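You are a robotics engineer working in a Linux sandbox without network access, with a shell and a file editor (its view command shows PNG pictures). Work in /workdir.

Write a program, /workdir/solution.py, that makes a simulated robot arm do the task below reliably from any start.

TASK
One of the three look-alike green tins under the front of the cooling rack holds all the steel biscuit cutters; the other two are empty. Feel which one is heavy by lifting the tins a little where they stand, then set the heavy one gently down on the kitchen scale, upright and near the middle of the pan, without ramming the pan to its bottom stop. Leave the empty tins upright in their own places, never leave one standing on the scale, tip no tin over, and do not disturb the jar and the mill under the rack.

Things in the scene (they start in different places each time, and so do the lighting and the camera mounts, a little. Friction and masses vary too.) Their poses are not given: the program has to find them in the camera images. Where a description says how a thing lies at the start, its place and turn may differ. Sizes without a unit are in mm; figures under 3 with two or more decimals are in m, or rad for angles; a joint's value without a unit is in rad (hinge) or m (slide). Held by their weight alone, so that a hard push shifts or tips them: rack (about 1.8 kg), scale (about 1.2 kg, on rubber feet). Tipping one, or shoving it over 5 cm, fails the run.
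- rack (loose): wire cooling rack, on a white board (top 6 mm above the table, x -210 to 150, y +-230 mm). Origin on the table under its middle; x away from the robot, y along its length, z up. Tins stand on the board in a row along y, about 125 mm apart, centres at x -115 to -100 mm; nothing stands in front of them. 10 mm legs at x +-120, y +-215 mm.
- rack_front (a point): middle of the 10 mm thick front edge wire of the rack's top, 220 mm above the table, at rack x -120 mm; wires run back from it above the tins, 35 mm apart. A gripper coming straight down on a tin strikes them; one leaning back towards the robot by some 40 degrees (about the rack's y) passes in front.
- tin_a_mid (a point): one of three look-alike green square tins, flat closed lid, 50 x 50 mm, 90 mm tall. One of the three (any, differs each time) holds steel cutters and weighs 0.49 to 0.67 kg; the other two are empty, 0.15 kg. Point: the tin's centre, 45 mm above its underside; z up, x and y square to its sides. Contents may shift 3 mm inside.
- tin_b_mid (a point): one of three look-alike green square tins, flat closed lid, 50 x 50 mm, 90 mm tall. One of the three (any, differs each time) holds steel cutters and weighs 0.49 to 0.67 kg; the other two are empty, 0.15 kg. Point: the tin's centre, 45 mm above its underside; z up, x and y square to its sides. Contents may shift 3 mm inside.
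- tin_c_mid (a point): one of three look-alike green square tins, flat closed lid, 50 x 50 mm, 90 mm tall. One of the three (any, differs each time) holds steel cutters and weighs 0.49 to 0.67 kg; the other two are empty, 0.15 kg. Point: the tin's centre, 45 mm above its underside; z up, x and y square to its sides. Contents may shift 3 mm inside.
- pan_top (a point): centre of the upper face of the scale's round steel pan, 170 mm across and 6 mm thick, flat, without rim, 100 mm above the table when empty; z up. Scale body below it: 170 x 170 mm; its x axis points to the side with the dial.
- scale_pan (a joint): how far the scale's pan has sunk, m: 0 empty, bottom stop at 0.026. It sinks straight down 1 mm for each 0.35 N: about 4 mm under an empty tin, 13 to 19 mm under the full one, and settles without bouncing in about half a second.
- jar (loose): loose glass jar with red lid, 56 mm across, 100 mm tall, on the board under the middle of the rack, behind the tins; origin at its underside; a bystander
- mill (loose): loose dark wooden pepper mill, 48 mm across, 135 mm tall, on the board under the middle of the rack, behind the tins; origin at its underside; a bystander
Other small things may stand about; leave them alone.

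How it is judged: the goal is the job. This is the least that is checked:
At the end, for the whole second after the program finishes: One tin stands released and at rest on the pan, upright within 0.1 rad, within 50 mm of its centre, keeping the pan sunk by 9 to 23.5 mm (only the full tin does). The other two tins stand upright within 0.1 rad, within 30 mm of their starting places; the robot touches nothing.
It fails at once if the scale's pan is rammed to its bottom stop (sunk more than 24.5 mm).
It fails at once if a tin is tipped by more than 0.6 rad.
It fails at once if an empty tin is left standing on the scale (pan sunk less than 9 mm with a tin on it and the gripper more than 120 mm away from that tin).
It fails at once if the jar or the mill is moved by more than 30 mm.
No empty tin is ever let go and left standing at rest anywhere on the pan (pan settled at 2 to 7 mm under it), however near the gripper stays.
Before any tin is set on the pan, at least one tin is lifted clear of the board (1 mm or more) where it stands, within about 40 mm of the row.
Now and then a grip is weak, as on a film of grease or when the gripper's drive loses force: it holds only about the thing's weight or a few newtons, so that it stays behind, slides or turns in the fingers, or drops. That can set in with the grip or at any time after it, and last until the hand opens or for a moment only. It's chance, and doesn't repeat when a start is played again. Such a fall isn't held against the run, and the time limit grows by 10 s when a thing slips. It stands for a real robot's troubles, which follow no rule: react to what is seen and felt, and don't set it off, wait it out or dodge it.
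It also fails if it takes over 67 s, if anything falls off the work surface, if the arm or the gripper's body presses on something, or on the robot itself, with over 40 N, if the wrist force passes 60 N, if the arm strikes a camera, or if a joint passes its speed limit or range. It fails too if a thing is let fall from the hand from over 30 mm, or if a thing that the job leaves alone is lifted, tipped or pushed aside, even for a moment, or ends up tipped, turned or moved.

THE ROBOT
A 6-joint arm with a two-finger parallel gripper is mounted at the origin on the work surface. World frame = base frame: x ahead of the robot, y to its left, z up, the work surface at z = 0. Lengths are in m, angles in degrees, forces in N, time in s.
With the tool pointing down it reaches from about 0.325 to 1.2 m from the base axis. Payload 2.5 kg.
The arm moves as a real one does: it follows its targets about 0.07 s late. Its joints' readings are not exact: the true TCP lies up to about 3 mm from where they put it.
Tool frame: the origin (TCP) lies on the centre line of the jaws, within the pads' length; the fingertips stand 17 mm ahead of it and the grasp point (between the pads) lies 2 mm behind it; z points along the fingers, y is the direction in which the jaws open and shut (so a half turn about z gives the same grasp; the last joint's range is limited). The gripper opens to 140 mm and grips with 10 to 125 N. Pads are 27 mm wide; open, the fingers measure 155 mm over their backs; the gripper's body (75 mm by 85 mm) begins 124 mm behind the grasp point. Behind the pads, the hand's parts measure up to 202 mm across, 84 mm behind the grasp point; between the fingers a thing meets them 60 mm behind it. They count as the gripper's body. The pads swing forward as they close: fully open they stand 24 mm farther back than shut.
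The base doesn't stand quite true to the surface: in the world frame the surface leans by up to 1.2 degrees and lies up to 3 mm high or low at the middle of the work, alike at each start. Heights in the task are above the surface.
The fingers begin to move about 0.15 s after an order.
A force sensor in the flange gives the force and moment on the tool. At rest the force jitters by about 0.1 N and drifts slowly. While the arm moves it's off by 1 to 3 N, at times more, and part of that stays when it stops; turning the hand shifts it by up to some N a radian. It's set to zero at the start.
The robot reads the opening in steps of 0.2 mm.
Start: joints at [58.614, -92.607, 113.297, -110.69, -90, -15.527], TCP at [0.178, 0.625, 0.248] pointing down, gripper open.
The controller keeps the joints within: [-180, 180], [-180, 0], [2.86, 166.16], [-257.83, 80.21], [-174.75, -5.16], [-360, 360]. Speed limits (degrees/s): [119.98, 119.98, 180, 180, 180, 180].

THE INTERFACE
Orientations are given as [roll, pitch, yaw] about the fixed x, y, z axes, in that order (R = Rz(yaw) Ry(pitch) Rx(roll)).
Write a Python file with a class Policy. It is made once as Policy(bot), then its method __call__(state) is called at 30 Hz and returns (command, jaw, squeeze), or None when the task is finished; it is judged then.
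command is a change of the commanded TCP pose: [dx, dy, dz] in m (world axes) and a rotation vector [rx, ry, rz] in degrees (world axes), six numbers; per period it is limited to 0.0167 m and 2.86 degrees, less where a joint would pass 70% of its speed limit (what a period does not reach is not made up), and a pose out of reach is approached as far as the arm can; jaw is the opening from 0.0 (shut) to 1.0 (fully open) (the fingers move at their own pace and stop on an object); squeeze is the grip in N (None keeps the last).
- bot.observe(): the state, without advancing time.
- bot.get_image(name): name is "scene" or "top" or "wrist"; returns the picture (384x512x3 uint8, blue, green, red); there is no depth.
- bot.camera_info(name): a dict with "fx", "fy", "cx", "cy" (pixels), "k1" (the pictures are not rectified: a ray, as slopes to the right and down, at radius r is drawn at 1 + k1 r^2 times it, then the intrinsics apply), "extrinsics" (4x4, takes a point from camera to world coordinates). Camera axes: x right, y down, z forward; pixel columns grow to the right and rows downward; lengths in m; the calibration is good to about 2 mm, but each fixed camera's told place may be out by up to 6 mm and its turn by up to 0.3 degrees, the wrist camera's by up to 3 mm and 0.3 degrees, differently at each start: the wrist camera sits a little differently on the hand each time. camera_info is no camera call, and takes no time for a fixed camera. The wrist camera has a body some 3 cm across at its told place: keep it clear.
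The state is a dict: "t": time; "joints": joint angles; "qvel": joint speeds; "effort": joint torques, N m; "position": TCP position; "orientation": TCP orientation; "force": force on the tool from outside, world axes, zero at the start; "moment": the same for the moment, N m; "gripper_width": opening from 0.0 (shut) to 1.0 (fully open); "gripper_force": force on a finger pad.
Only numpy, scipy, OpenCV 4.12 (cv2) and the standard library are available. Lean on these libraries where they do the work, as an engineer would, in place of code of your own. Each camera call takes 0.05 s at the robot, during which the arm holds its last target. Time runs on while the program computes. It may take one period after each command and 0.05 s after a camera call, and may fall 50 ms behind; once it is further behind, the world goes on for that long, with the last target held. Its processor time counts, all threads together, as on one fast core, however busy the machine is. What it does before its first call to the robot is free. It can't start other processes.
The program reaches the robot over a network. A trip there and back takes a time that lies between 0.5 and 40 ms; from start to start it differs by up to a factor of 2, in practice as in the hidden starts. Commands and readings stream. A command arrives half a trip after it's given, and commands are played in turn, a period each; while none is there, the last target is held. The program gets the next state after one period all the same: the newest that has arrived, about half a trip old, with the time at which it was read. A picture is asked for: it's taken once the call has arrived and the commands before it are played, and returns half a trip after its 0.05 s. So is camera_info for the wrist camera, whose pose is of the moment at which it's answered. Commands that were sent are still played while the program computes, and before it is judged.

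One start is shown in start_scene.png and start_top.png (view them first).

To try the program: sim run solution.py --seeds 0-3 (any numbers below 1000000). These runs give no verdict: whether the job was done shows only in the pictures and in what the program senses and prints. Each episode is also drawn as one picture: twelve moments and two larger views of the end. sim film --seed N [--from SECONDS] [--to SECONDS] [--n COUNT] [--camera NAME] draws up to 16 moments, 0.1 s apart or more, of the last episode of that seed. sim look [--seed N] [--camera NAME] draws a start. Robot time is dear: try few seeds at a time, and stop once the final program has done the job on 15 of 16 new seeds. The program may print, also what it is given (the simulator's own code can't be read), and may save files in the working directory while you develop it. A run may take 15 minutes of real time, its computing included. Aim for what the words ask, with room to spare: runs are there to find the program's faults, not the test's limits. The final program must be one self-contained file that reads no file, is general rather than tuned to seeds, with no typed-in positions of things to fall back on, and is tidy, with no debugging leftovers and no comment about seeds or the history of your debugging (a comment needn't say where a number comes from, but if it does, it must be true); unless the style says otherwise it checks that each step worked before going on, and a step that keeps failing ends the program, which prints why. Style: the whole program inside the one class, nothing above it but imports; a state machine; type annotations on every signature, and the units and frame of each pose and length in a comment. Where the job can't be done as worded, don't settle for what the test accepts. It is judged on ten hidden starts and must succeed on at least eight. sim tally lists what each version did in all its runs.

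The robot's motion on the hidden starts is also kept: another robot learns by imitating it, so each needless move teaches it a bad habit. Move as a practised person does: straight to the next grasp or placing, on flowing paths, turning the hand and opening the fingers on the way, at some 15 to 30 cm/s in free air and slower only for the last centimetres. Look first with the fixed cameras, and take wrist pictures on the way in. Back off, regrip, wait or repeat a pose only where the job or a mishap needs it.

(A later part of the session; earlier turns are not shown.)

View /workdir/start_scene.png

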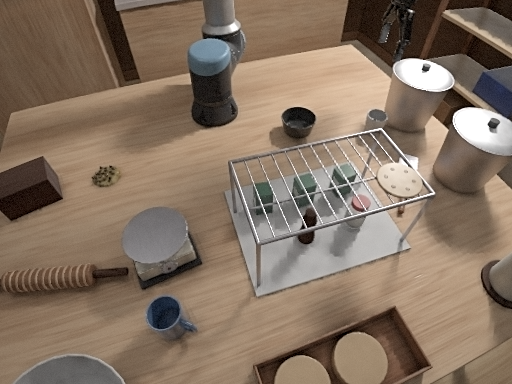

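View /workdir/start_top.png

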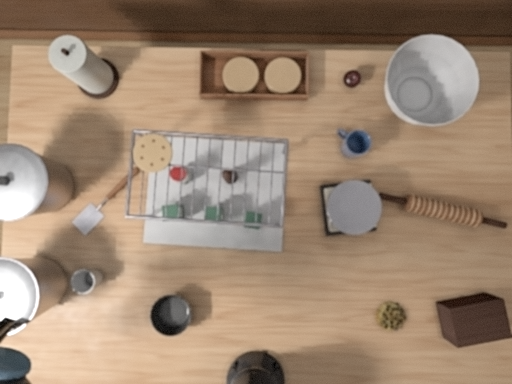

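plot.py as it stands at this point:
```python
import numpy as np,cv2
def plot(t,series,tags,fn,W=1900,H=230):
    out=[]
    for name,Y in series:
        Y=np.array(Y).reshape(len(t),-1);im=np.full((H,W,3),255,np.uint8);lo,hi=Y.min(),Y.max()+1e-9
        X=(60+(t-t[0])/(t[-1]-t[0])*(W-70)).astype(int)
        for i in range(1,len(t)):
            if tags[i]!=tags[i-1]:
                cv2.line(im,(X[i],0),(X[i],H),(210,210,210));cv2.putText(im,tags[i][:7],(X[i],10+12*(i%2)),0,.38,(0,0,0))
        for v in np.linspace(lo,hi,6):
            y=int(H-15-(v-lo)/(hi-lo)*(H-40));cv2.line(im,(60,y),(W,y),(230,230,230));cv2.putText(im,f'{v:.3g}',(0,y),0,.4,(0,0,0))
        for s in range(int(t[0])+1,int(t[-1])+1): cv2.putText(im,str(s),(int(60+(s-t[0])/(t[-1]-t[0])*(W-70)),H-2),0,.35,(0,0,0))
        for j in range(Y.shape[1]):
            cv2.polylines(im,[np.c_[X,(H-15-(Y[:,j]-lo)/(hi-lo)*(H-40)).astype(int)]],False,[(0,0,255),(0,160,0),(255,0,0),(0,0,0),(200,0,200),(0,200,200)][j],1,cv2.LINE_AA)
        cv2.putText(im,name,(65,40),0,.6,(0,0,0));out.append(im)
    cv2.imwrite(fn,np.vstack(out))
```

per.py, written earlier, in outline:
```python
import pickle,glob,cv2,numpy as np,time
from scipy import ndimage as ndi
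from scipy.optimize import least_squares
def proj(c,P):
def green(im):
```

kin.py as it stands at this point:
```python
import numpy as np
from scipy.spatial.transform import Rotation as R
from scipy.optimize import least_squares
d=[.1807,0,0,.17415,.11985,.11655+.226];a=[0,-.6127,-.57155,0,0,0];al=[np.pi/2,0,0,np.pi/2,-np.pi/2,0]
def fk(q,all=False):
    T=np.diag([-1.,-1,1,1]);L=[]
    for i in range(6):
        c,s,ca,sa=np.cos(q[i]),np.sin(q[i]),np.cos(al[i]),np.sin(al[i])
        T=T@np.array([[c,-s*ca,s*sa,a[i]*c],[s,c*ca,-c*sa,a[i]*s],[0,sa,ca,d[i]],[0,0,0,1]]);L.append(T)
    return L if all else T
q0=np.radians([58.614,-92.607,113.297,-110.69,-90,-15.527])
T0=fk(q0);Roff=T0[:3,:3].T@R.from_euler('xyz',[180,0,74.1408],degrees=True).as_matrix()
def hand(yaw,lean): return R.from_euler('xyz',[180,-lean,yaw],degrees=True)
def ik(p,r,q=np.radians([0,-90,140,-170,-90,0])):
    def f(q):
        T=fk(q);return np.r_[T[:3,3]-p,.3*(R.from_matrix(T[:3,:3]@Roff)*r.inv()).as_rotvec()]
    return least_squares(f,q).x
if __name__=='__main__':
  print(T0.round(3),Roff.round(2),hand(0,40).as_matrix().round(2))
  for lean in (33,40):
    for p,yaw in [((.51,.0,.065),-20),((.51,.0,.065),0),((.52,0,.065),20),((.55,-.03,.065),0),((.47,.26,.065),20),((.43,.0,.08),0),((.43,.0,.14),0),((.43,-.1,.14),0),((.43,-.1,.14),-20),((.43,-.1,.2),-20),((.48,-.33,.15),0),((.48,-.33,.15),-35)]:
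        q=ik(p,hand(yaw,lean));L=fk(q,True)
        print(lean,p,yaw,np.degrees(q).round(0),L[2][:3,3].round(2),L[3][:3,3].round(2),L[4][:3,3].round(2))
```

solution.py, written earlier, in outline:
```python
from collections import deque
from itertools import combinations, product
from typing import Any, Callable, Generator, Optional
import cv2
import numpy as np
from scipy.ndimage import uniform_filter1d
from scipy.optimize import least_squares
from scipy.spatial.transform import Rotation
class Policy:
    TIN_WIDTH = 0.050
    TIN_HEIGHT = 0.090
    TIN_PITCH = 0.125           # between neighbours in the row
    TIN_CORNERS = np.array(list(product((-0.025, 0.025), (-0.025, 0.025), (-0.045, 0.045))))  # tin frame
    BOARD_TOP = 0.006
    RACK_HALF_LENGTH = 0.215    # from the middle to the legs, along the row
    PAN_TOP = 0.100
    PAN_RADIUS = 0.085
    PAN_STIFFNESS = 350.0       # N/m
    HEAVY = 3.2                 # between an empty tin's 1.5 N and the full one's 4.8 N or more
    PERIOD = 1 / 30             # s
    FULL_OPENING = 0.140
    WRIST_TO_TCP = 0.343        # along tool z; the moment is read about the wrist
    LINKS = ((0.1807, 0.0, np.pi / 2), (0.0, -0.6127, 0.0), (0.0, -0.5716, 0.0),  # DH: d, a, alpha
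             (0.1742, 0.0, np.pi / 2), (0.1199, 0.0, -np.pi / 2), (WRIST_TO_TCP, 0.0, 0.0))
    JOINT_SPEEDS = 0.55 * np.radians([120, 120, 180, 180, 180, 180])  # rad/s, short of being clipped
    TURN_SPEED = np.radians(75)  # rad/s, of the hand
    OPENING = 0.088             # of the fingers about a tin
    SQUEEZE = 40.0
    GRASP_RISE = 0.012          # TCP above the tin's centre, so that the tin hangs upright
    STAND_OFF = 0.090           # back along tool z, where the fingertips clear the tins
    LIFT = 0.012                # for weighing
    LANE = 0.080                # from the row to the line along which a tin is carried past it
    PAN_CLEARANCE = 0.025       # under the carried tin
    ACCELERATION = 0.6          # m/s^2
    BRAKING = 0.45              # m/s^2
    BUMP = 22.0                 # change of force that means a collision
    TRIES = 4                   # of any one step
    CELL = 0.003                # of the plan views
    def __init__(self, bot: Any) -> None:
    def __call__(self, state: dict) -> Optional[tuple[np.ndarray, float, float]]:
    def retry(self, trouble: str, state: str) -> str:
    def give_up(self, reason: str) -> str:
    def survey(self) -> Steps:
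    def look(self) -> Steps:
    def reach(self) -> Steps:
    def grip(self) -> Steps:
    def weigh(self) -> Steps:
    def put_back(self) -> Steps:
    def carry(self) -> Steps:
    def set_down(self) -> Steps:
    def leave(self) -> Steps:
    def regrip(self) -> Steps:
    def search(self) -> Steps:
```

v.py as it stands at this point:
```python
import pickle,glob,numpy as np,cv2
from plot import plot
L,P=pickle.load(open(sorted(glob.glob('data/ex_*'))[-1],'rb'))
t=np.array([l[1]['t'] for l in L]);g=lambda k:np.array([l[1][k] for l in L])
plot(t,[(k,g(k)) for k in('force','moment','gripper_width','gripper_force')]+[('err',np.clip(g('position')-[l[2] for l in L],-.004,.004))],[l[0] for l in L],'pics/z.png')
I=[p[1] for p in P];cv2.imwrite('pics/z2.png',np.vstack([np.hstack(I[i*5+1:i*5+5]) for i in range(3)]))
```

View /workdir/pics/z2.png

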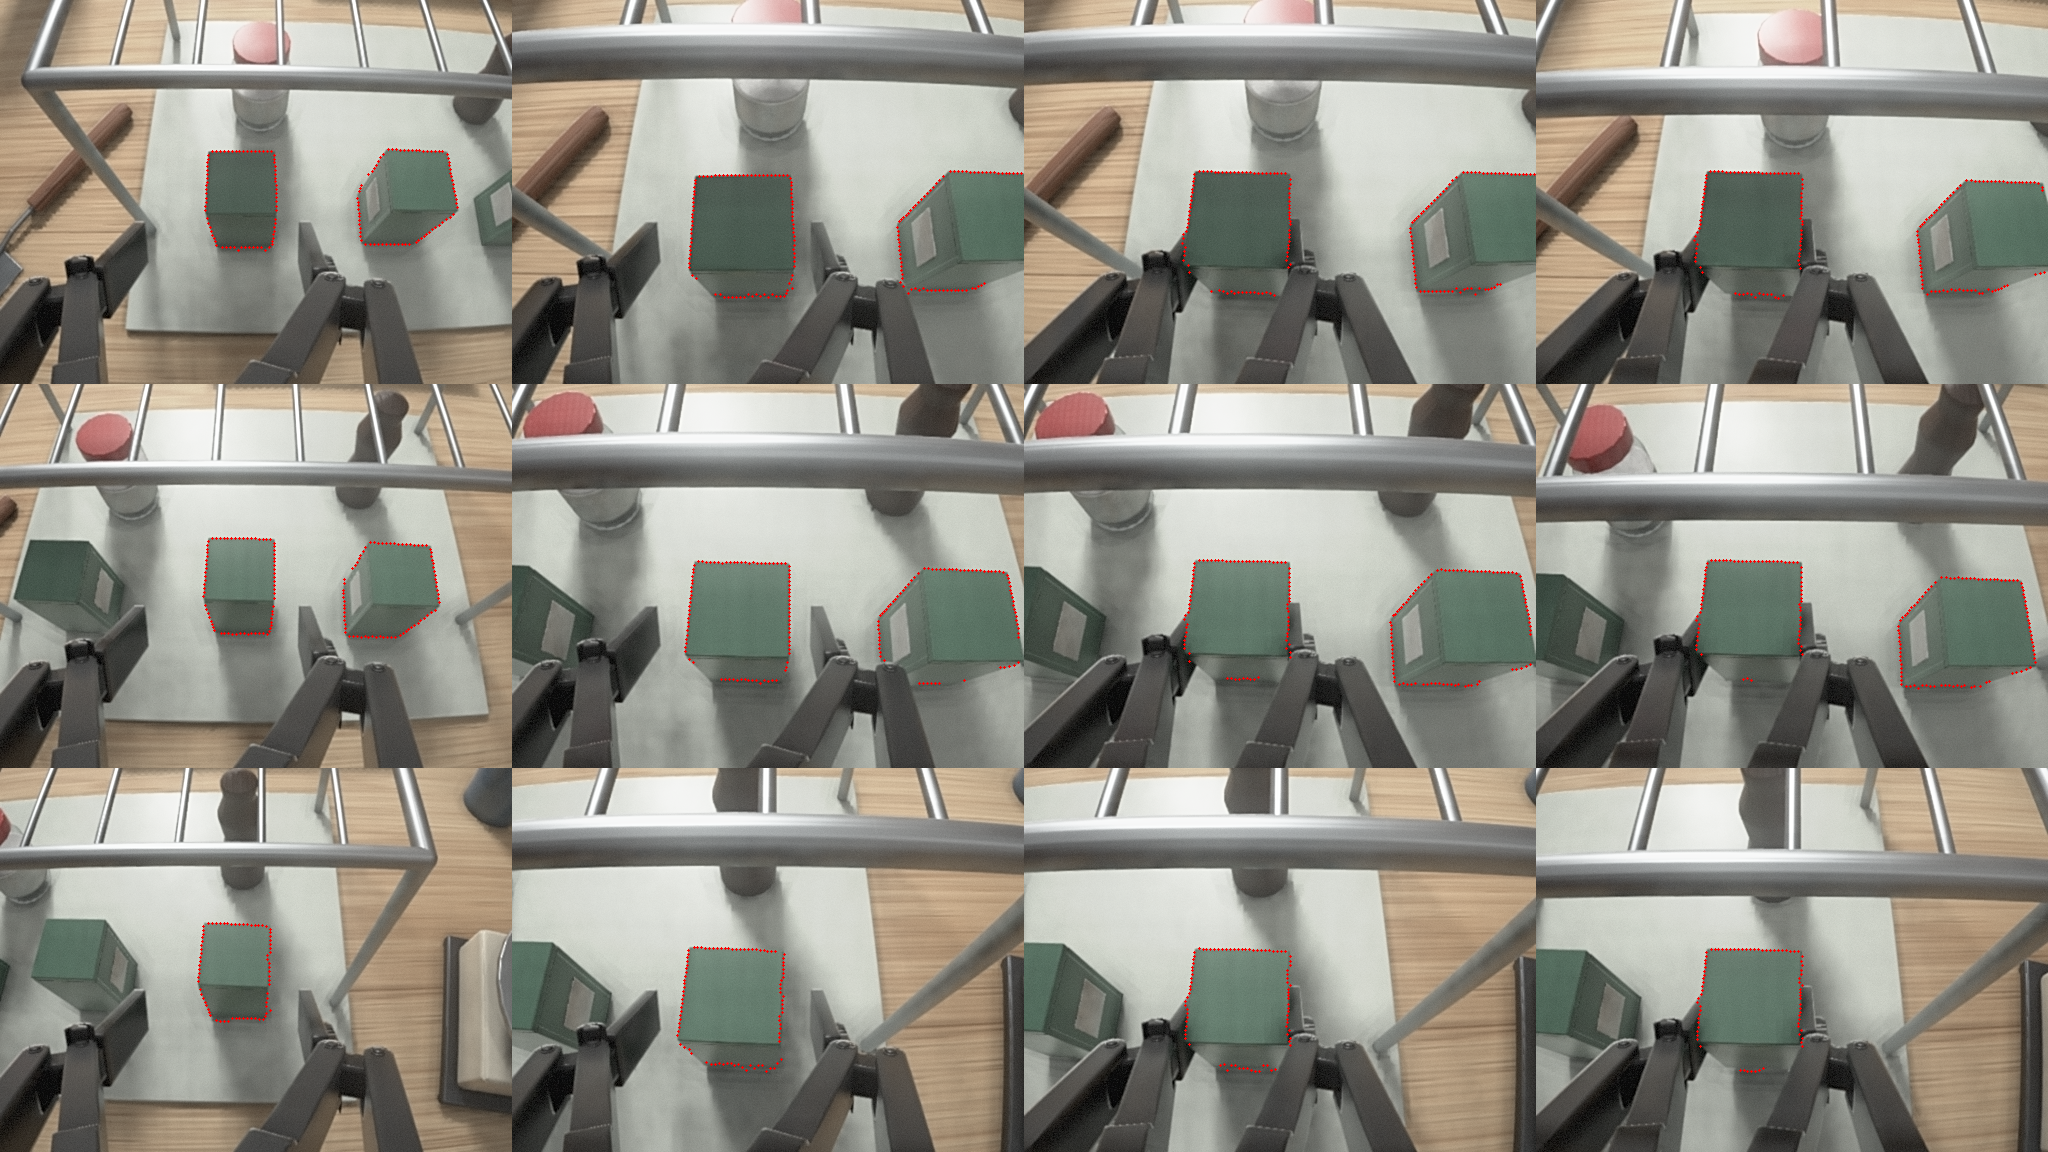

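```bash
cd /workdir; cat > tail.py <<'E'

import pickle, glob
_P = Policy
class Policy(_P):
    def __init__(s, bot):
        s.log=[]; s.pics=[]; s.fits=[]
        super().__init__(bot)
    def wrist_view(s):
        v=super().wrist_view(); s.pics.append((s.state,s.now['t'],v)); return v
    def fit_tin(s,view,guess,*a,**k):
        s.dbg=None
        r=super().fit_tin(view,guess,*a,**k); s.fits.append((s.state,len(s.pics)-1,np.array(guess),a,k,r,s.dbg)); return r
    def fault(s,out): return out
    def __call__(s, st):
        out=super().__call__(st)
        s.log.append((s.state,st,s.target.copy(),s.loads[-1]-s.tare))
        if out is None:
            k=len(glob.glob('/workdir/data/run_*.pkl')); print('log',k,'lean',np.degrees(s.lean).round(),'max elbow',max(l[1]['joints'][2] for l in s.log).round(1))
            pickle.dump((s.log,s.pics,s.fits,s.pan,s.tins),open(f'/workdir/data/run_{k:03d}.pkl','wb'))
            return None
        return s.fault(out)
E
cat > v.py <<'E'
import pickle,glob,numpy as np,cv2,sys
from plot import plot
L,P,F,pan,tins=pickle.load(open(f'data/run_{int(sys.argv[1]):03d}.pkl','rb'))
if len(sys.argv)>2: L=[l for l in L if float(sys.argv[2])<=l[1]['t']<=float(sys.argv[3])]
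t=np.array([l[1]['t'] for l in L]);g=lambda k:np.array([l[1][k] for l in L])
sp=np.linalg.norm(np.diff(g('position'),axis=0),axis=1)/np.maximum(np.diff(t),1e-3)
plot(t,[('load',np.clip([l[3] for l in L],-6,10)),('force',g('force')),('grip',np.c_[g('gripper_width')*140,g('gripper_force')]),('z',g('position')[:,2]),('speed',np.r_[0,sp]),('qvel',g('qvel'))],[l[0] for l in L],'pics/z.png',H=200)
I=[p[2][0].copy() for p in P]
for st,i,gs,a,k,r,d in F:
    print(st,i,(gs*[1e3,1e3,1e3,57.3]).round(1),None if r is None else (r*[1e3,1e3,1e3,57.3]).round(1),d and (d[0],d[1],round(d[2])))
    if d:
        for q in d[4]: cv2.circle(I[i],tuple(q.round().astype(int).tolist()),1,(0,0,255),-1)
for im,p in zip(I,P): cv2.putText(im,f'{p[0]} {p[1]:.1f}',(5,20),0,.6,(0,255,255),2)
while len(I)%4: I.append(I[0]*0)
cv2.imwrite('pics/z2.png',np.vstack([np.hstack(I[i:i+4]) for i in range(0,len(I),4)]))
E
cat solution.py tail.py > dev.py; sim run dev.py --seeds 6-7; python3 v.py 0
```

View /workdir/pics/z.png

```text
seed 6: ran (14.6 s, 0.07 s of it while the program computed)
  peaks (forces smoothed over 0.04 s; joint_speed as a share of its limit): {'wrist_N': 7.22, 'joint_speed': 0.43}
  printed:
    4.8 s: tin 1 weighs 0.15 kg
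    8.2 s: tin 2 weighs 0.54 kg
    13.2 s: the heavy tin stands on the pan, 2 mm off centre
    log 0 lean 38.0 max elbow 160.8
seed 7: ran (18.81 s, 0.08 s of it while the program computed)
  peaks (forces smoothed over 0.04 s; joint_speed as a share of its limit): {'wrist_N': 7.27, 'joint_speed': 0.58}
  printed:
    4.5 s: the tin slipped when lifted; going on with 'regrip'
    6.5 s: tin 1 weighs 0.16 kg
    10.1 s: the tin slipped when lifted; going on with 'regrip'
    12.2 s: the tin slipped when lifted; going on with 'regrip'
    14.1 s: the tin is not seen standing upright; going on with 'search'
    15.2 s: the tin is not seen standing upright; going on with 'search'
    16.4 s: the tin is not seen standing upright; going on with 'search'
    17.5 s: giving up: the tin is not seen standing upright, 4 times
    log 1 lean 33.0 max elbow 159.1
seed 6 drawn, picture: /workdir/pics/film_19_6.png
seed 7 drawn, picture: /workdir/pics/film_19_7.png
2 run
look 0 [616.  220.   51.   -8.9] [616.3 223.4  55.3  -8. ] (75, 76, 30)
look 0 [604.3 103.4  55.3  -8.9] [6.037e+02 9.960e+01 5.400e+01 6.000e-01] (78, 79, 32)
weigh 1 [616.3 223.4  55.3  -8. ] [616.7 222.2  56.6  -8.4] (83, 103, 39)
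weigh 2 [616.7 222.2  68.6  -8.4] [616.2 222.3  68.2  -8.5] (86, 104, 41)
weigh 3 [6.037e+02 9.960e+01 5.400e+01 6.000e-01] [ 6.04e+02  9.87e+01  5.40e+01 -6.00e-01] (87, 102, 41)
weigh 4 [ 6.04e+02  9.87e+01  6.60e+01 -6.00e-01] [603.3  98.7  65.   -0.7] (81, 101, 36)
leave 5 [ 536.5 -342.5  127.3   -0.6] [ 5.356e+02 -3.441e+02  1.286e+02 -2.000e-01] (60, 76, 19)
```

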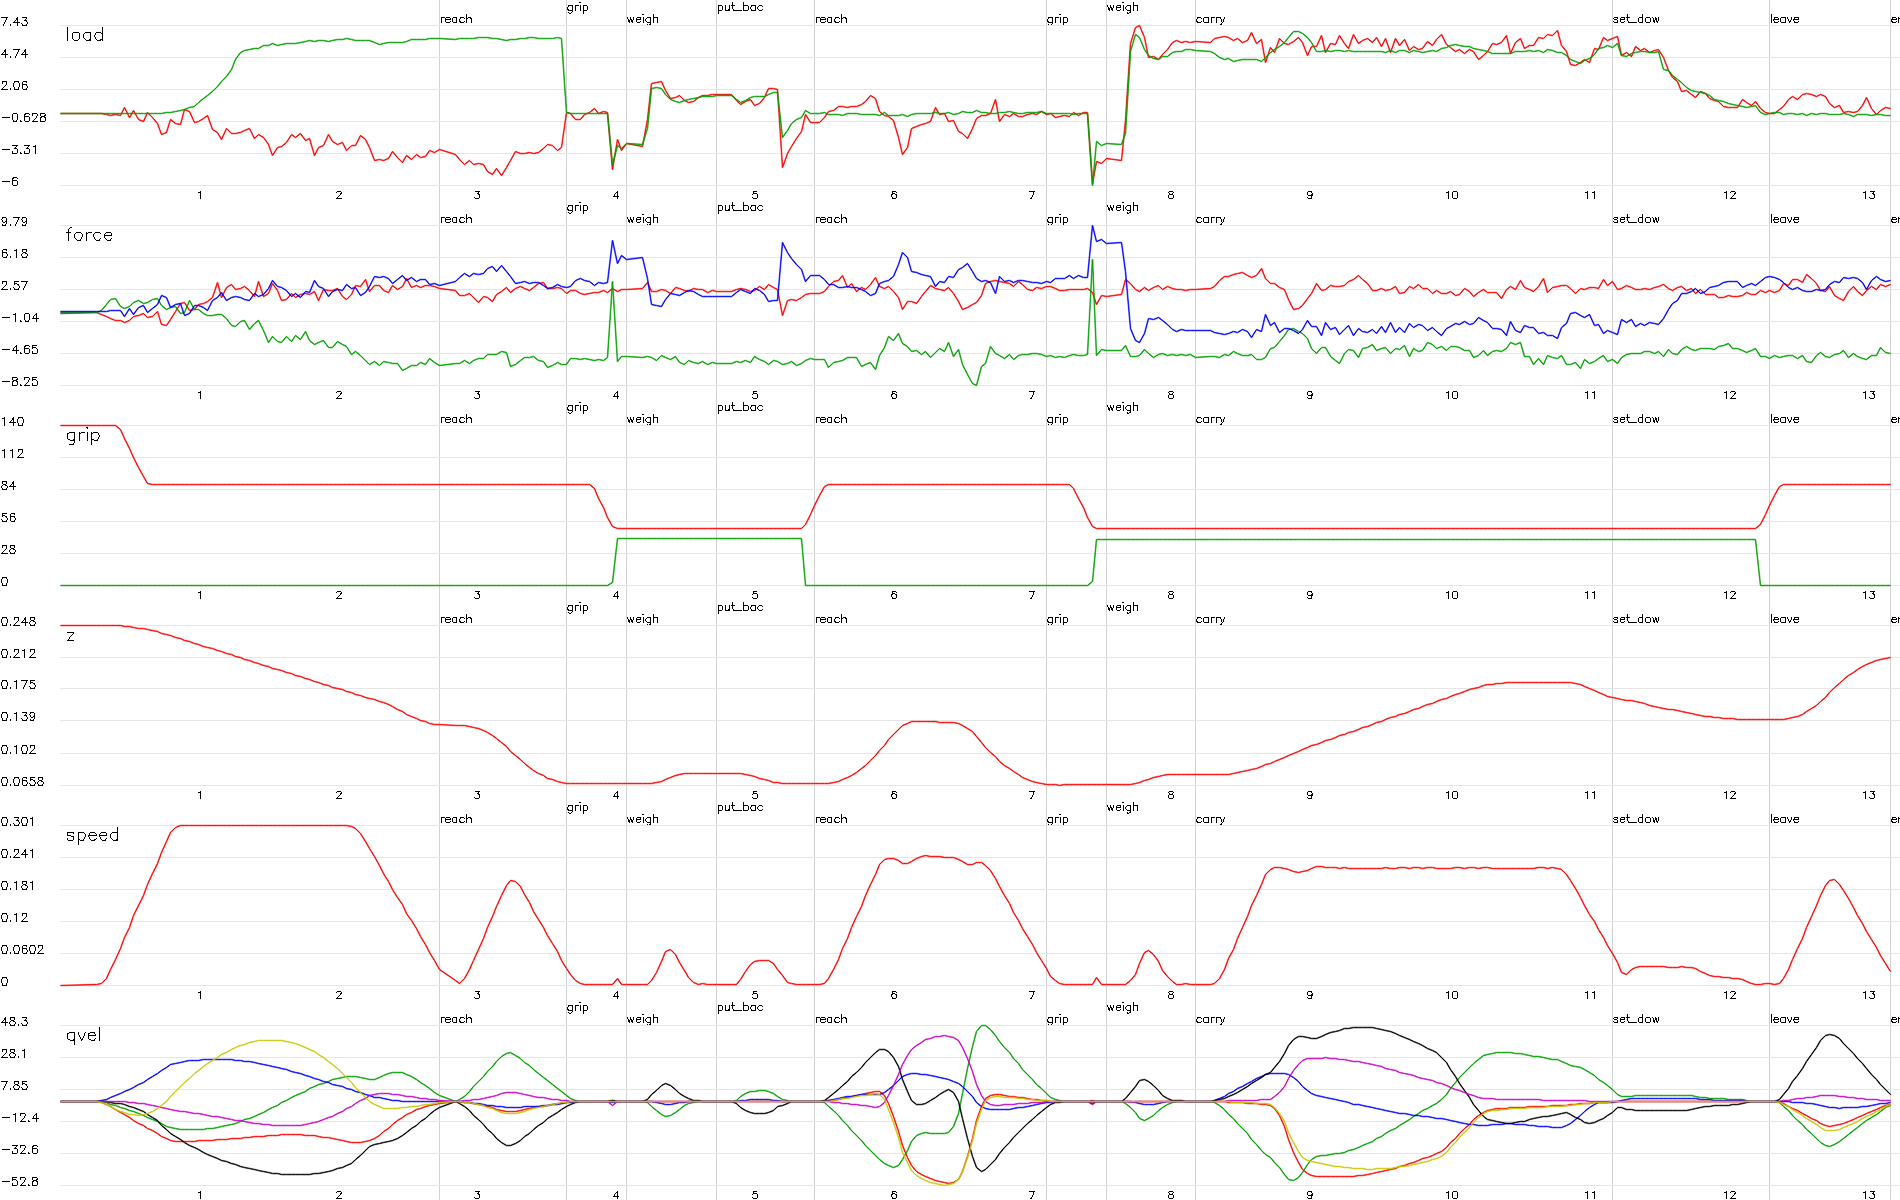

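```bash
cd /workdir; sed -i '1a np.set_printoptions(suppress=True)' v.py; python3 v.py 1
```

View /workdir/pics/z2.png

View /workdir/pics/film_19_6.png

```text
look 0 [475.  265.   51.   10.2] [483.2 256.3  51.8   5.9] (49, 74, 16)
look 0 [507.2 127.3  51.8  10.2] [507.3 128.6  52.3  23. ] (52, 79, 21)
weigh 1 [483.2 256.3  51.8   5.9] [476.  256.1  55.8   5. ] (45, 100, 15)
weigh 2 [476.  256.1  67.8   5. ] None (40, 108, 15)
regrip 3 [476.  256.1  55.8   5. ] [473.7 254.2  54.3   4.6] (52, 99, 11)
weigh 4 [473.7 254.2  54.3   4.6] [481.7 255.7  52.9   3.5] (66, 98, 25)
weigh 5 [481.7 255.7  64.9   3.5] [482.  255.5  65.1   3.9] (54, 98, 13)
weigh 6 [507.3 128.6  52.3  23. ] [514.5 132.2  53.7  23.9] (46, 100, 18)
weigh 7 [514.5 132.2  65.7  23.9] None (40, 100, 18)
regrip 8 [514.5 132.2  53.7  23.9] [513.1 131.4  50.9  22.2] (45, 97, 18)
weigh 9 [513.1 131.4  50.9  22.2] None (34, 102, 15)
weigh 10 [513.1 131.4  62.9  22.2] None (40, 95, 12)
regrip 11 [513.1 131.4  50.9  22.2] None (37, 99, 17)
```

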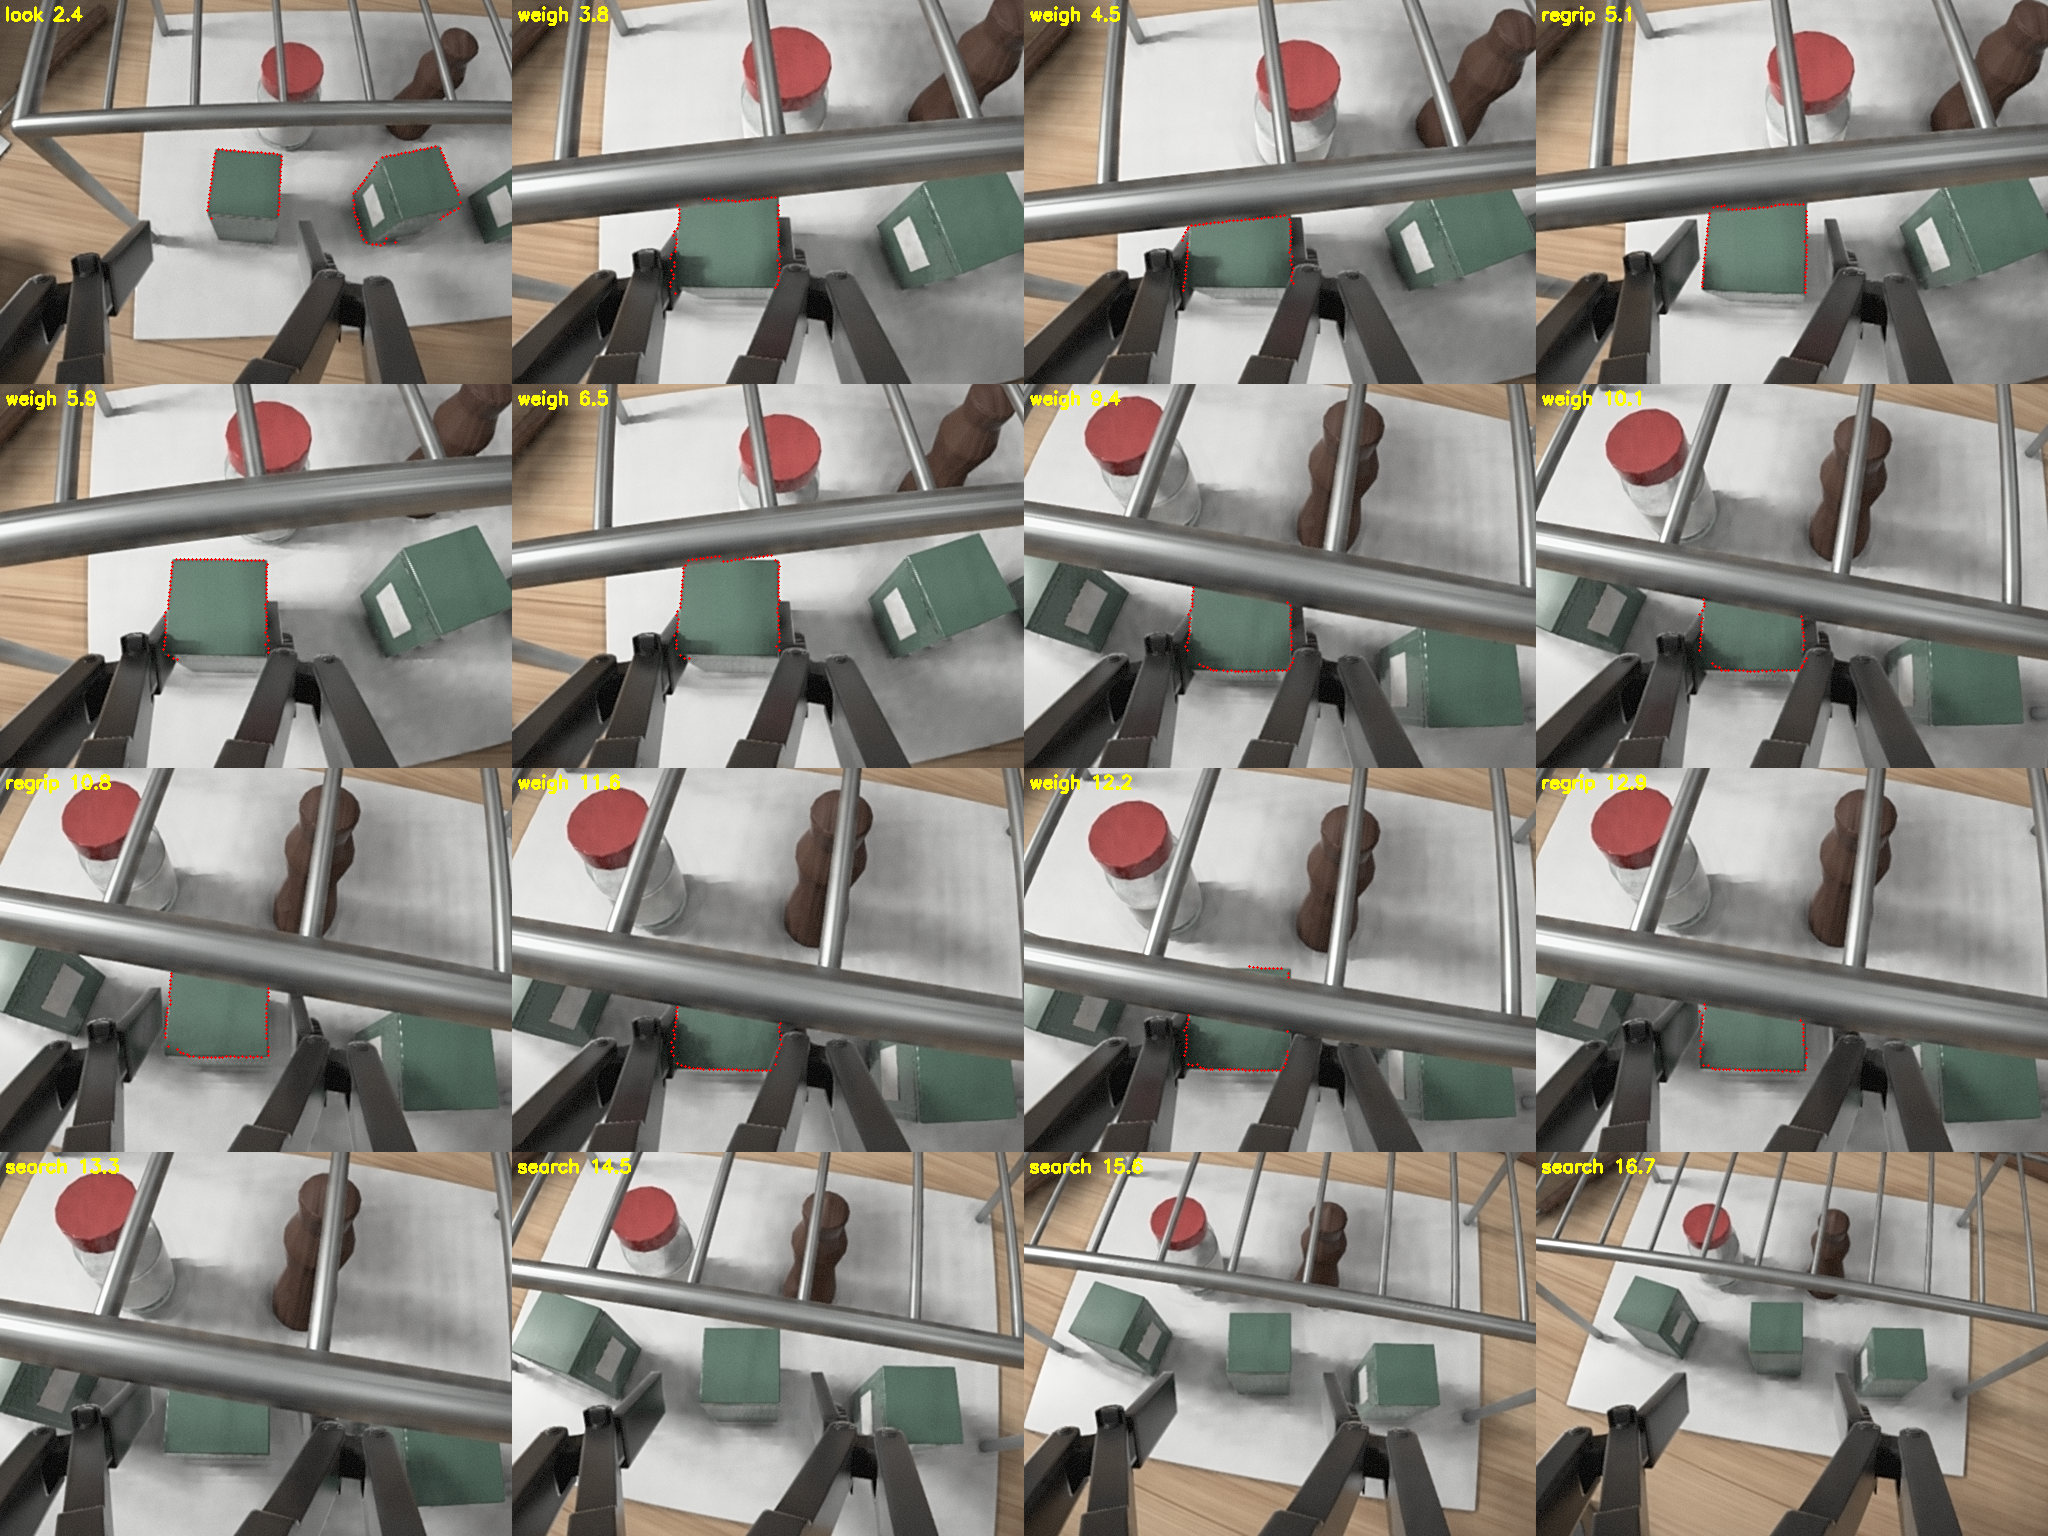

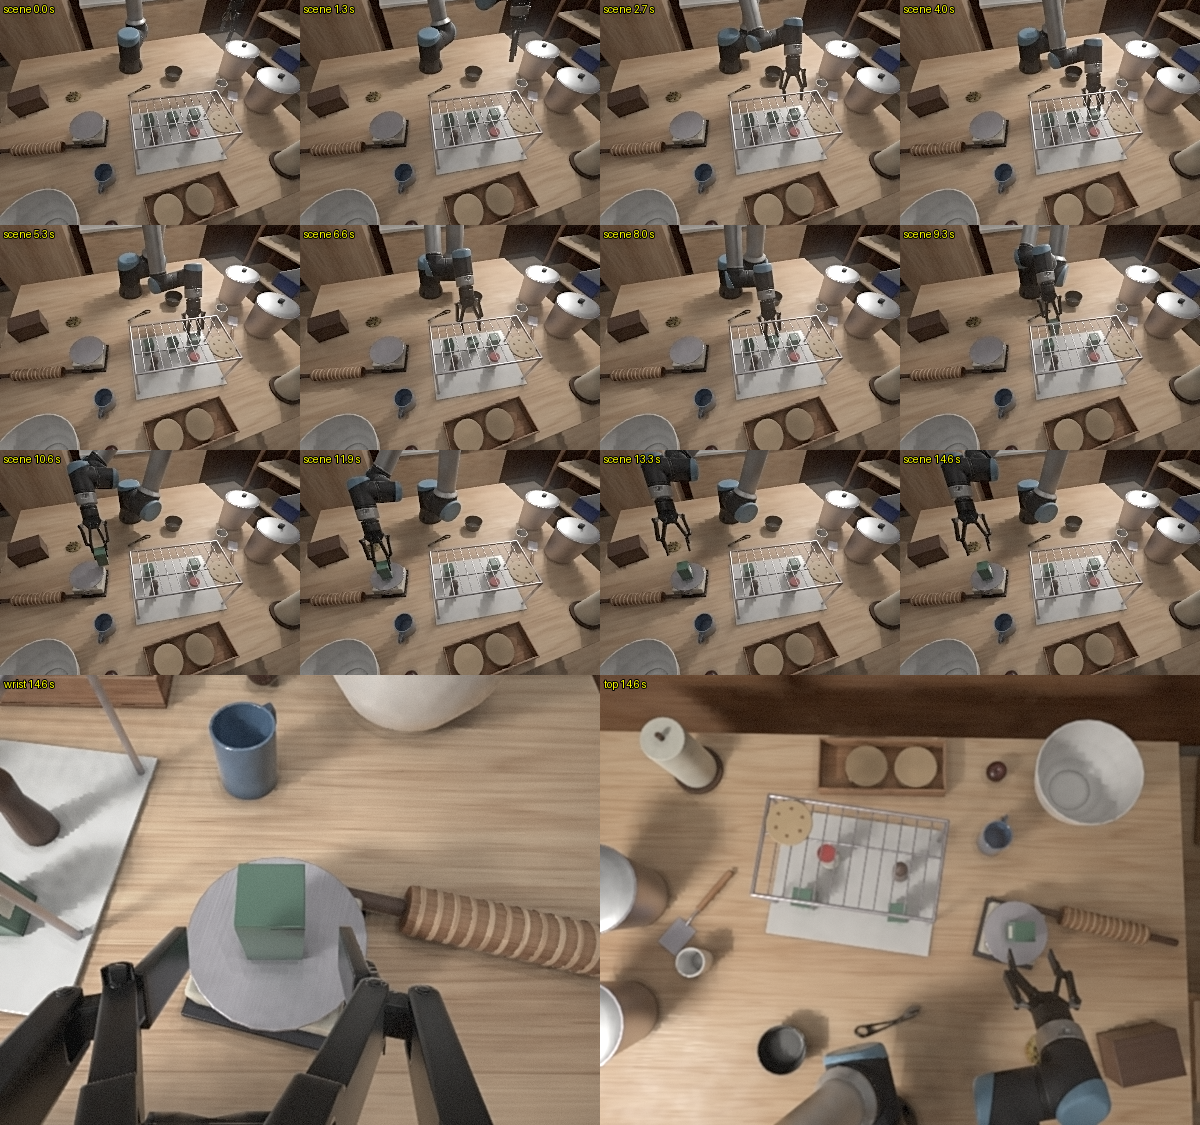

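```bash
cd /workdir; cat > lean.py <<'E'
import numpy as np
from per import D
from solution import Policy
from scipy.spatial.transform import Rotation as R
from kin import ik,hand
class B:
    def __init__(s,d): s.d=d
    def observe(s): return s.d['state']
    def camera_info(s,n): return s.d[n+'_info']
def elbow(P,r):
    z=r.apply([0,0,1]);W=P-.343*z;rad=np.hypot(W[:,0],W[:,1])
    q=np.arctan2(W[:,1],W[:,0])-np.arcsin(np.minimum(.1742/rad,1));n=np.c_[-np.sin(q),np.cos(q),0*q]
    u=np.cross(z,n);u/=np.linalg.norm(u,axis=1)[:,None]
    d=np.linalg.norm(W-.1199*u-.1742*n-[0,0,.1807],axis=1)
    return np.degrees(np.arccos(np.clip((d*d-.6127**2-.5716**2)/(2*.6127*.5716),-1,1))),rad
print(elbow(np.array([[.51,0,.065]]),hand(0,40)))
p=Policy(B(D[0]));rng=np.random.default_rng(0);out=[]
for k in range(600):
    c=np.array([rng.uniform(.60,.71),rng.uniform(.08,.24)]);a=np.radians(rng.uniform(-14,14));M=np.array([[np.cos(a),-np.sin(a)],[np.sin(a),np.cos(a)]])
    T=np.c_[rng.uniform(-.115,-.1,3),[.125,0,-.125]]@M.T+c
    p.tins=np.c_[T,[.051]*3,a+np.radians(rng.uniform(-12,12,3))];p.row[:2]=np.c_[M,T.mean(0)];p.pan=np.array([rng.uniform(.47,.61),min(c[1]-.39,rng.uniform(-.35,-.24))]);p.hang=.012
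    row=[]
    for lean in(34,36,38,40):
        p.lean=np.radians(lean);e=[];h=rng.integers(3) if lean==34 else h
        for i in range(h+1):
            p.index=i;g,r=p.grasp_pose();e.append(elbow(np.array([g,p.behind(g,r,.05)]),r)[0].max())
        p.target=g+[0,0,.012];el,rad=elbow(np.array(p.way_to_pan()),r);row.append((max(e),el.max(),rad.min()))
    out.append((np.linalg.norm(T,axis=1).min(),row))
r=np.array([o[0] for o in out]);A=np.array([o[1] for o in out])
for j,l in enumerate((34,36,38,40)): print(l,'grasp>164',(A[:,j,0]>164).mean(),'carry>164',(A[:,j,1]>164).mean(),'>166',(A[:,j,1]>166).mean(),'rad<.2',(A[:,j,2]<.2).mean(),A[:,j,2].min().round(3),A[:,j,:2].max(0).round())
E
python3 lean.py
```

```text
(array([165.57164517]), array([0.28952385]))
34 grasp>164 0.0033333333333333335 carry>164 0.085 >166 0.006666666666666667 rad<.2 0.03666666666666667 0.171 [165. 166.]
36 grasp>164 0.013333333333333334 carry>164 0.22333333333333333 >166 0.041666666666666664 rad<.2 0.05333333333333334 0.161 [166. 168.]
38 grasp>164 0.05 carry>164 0.42 >166 0.15833333333333333 rad<.2 0.09666666666666666 0.151 [168. 169.]
40 grasp>164 0.125 carry>164 0.6033333333333334 >166 0.32 rad<.2 0.135 0.142 [169. 170.]
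```

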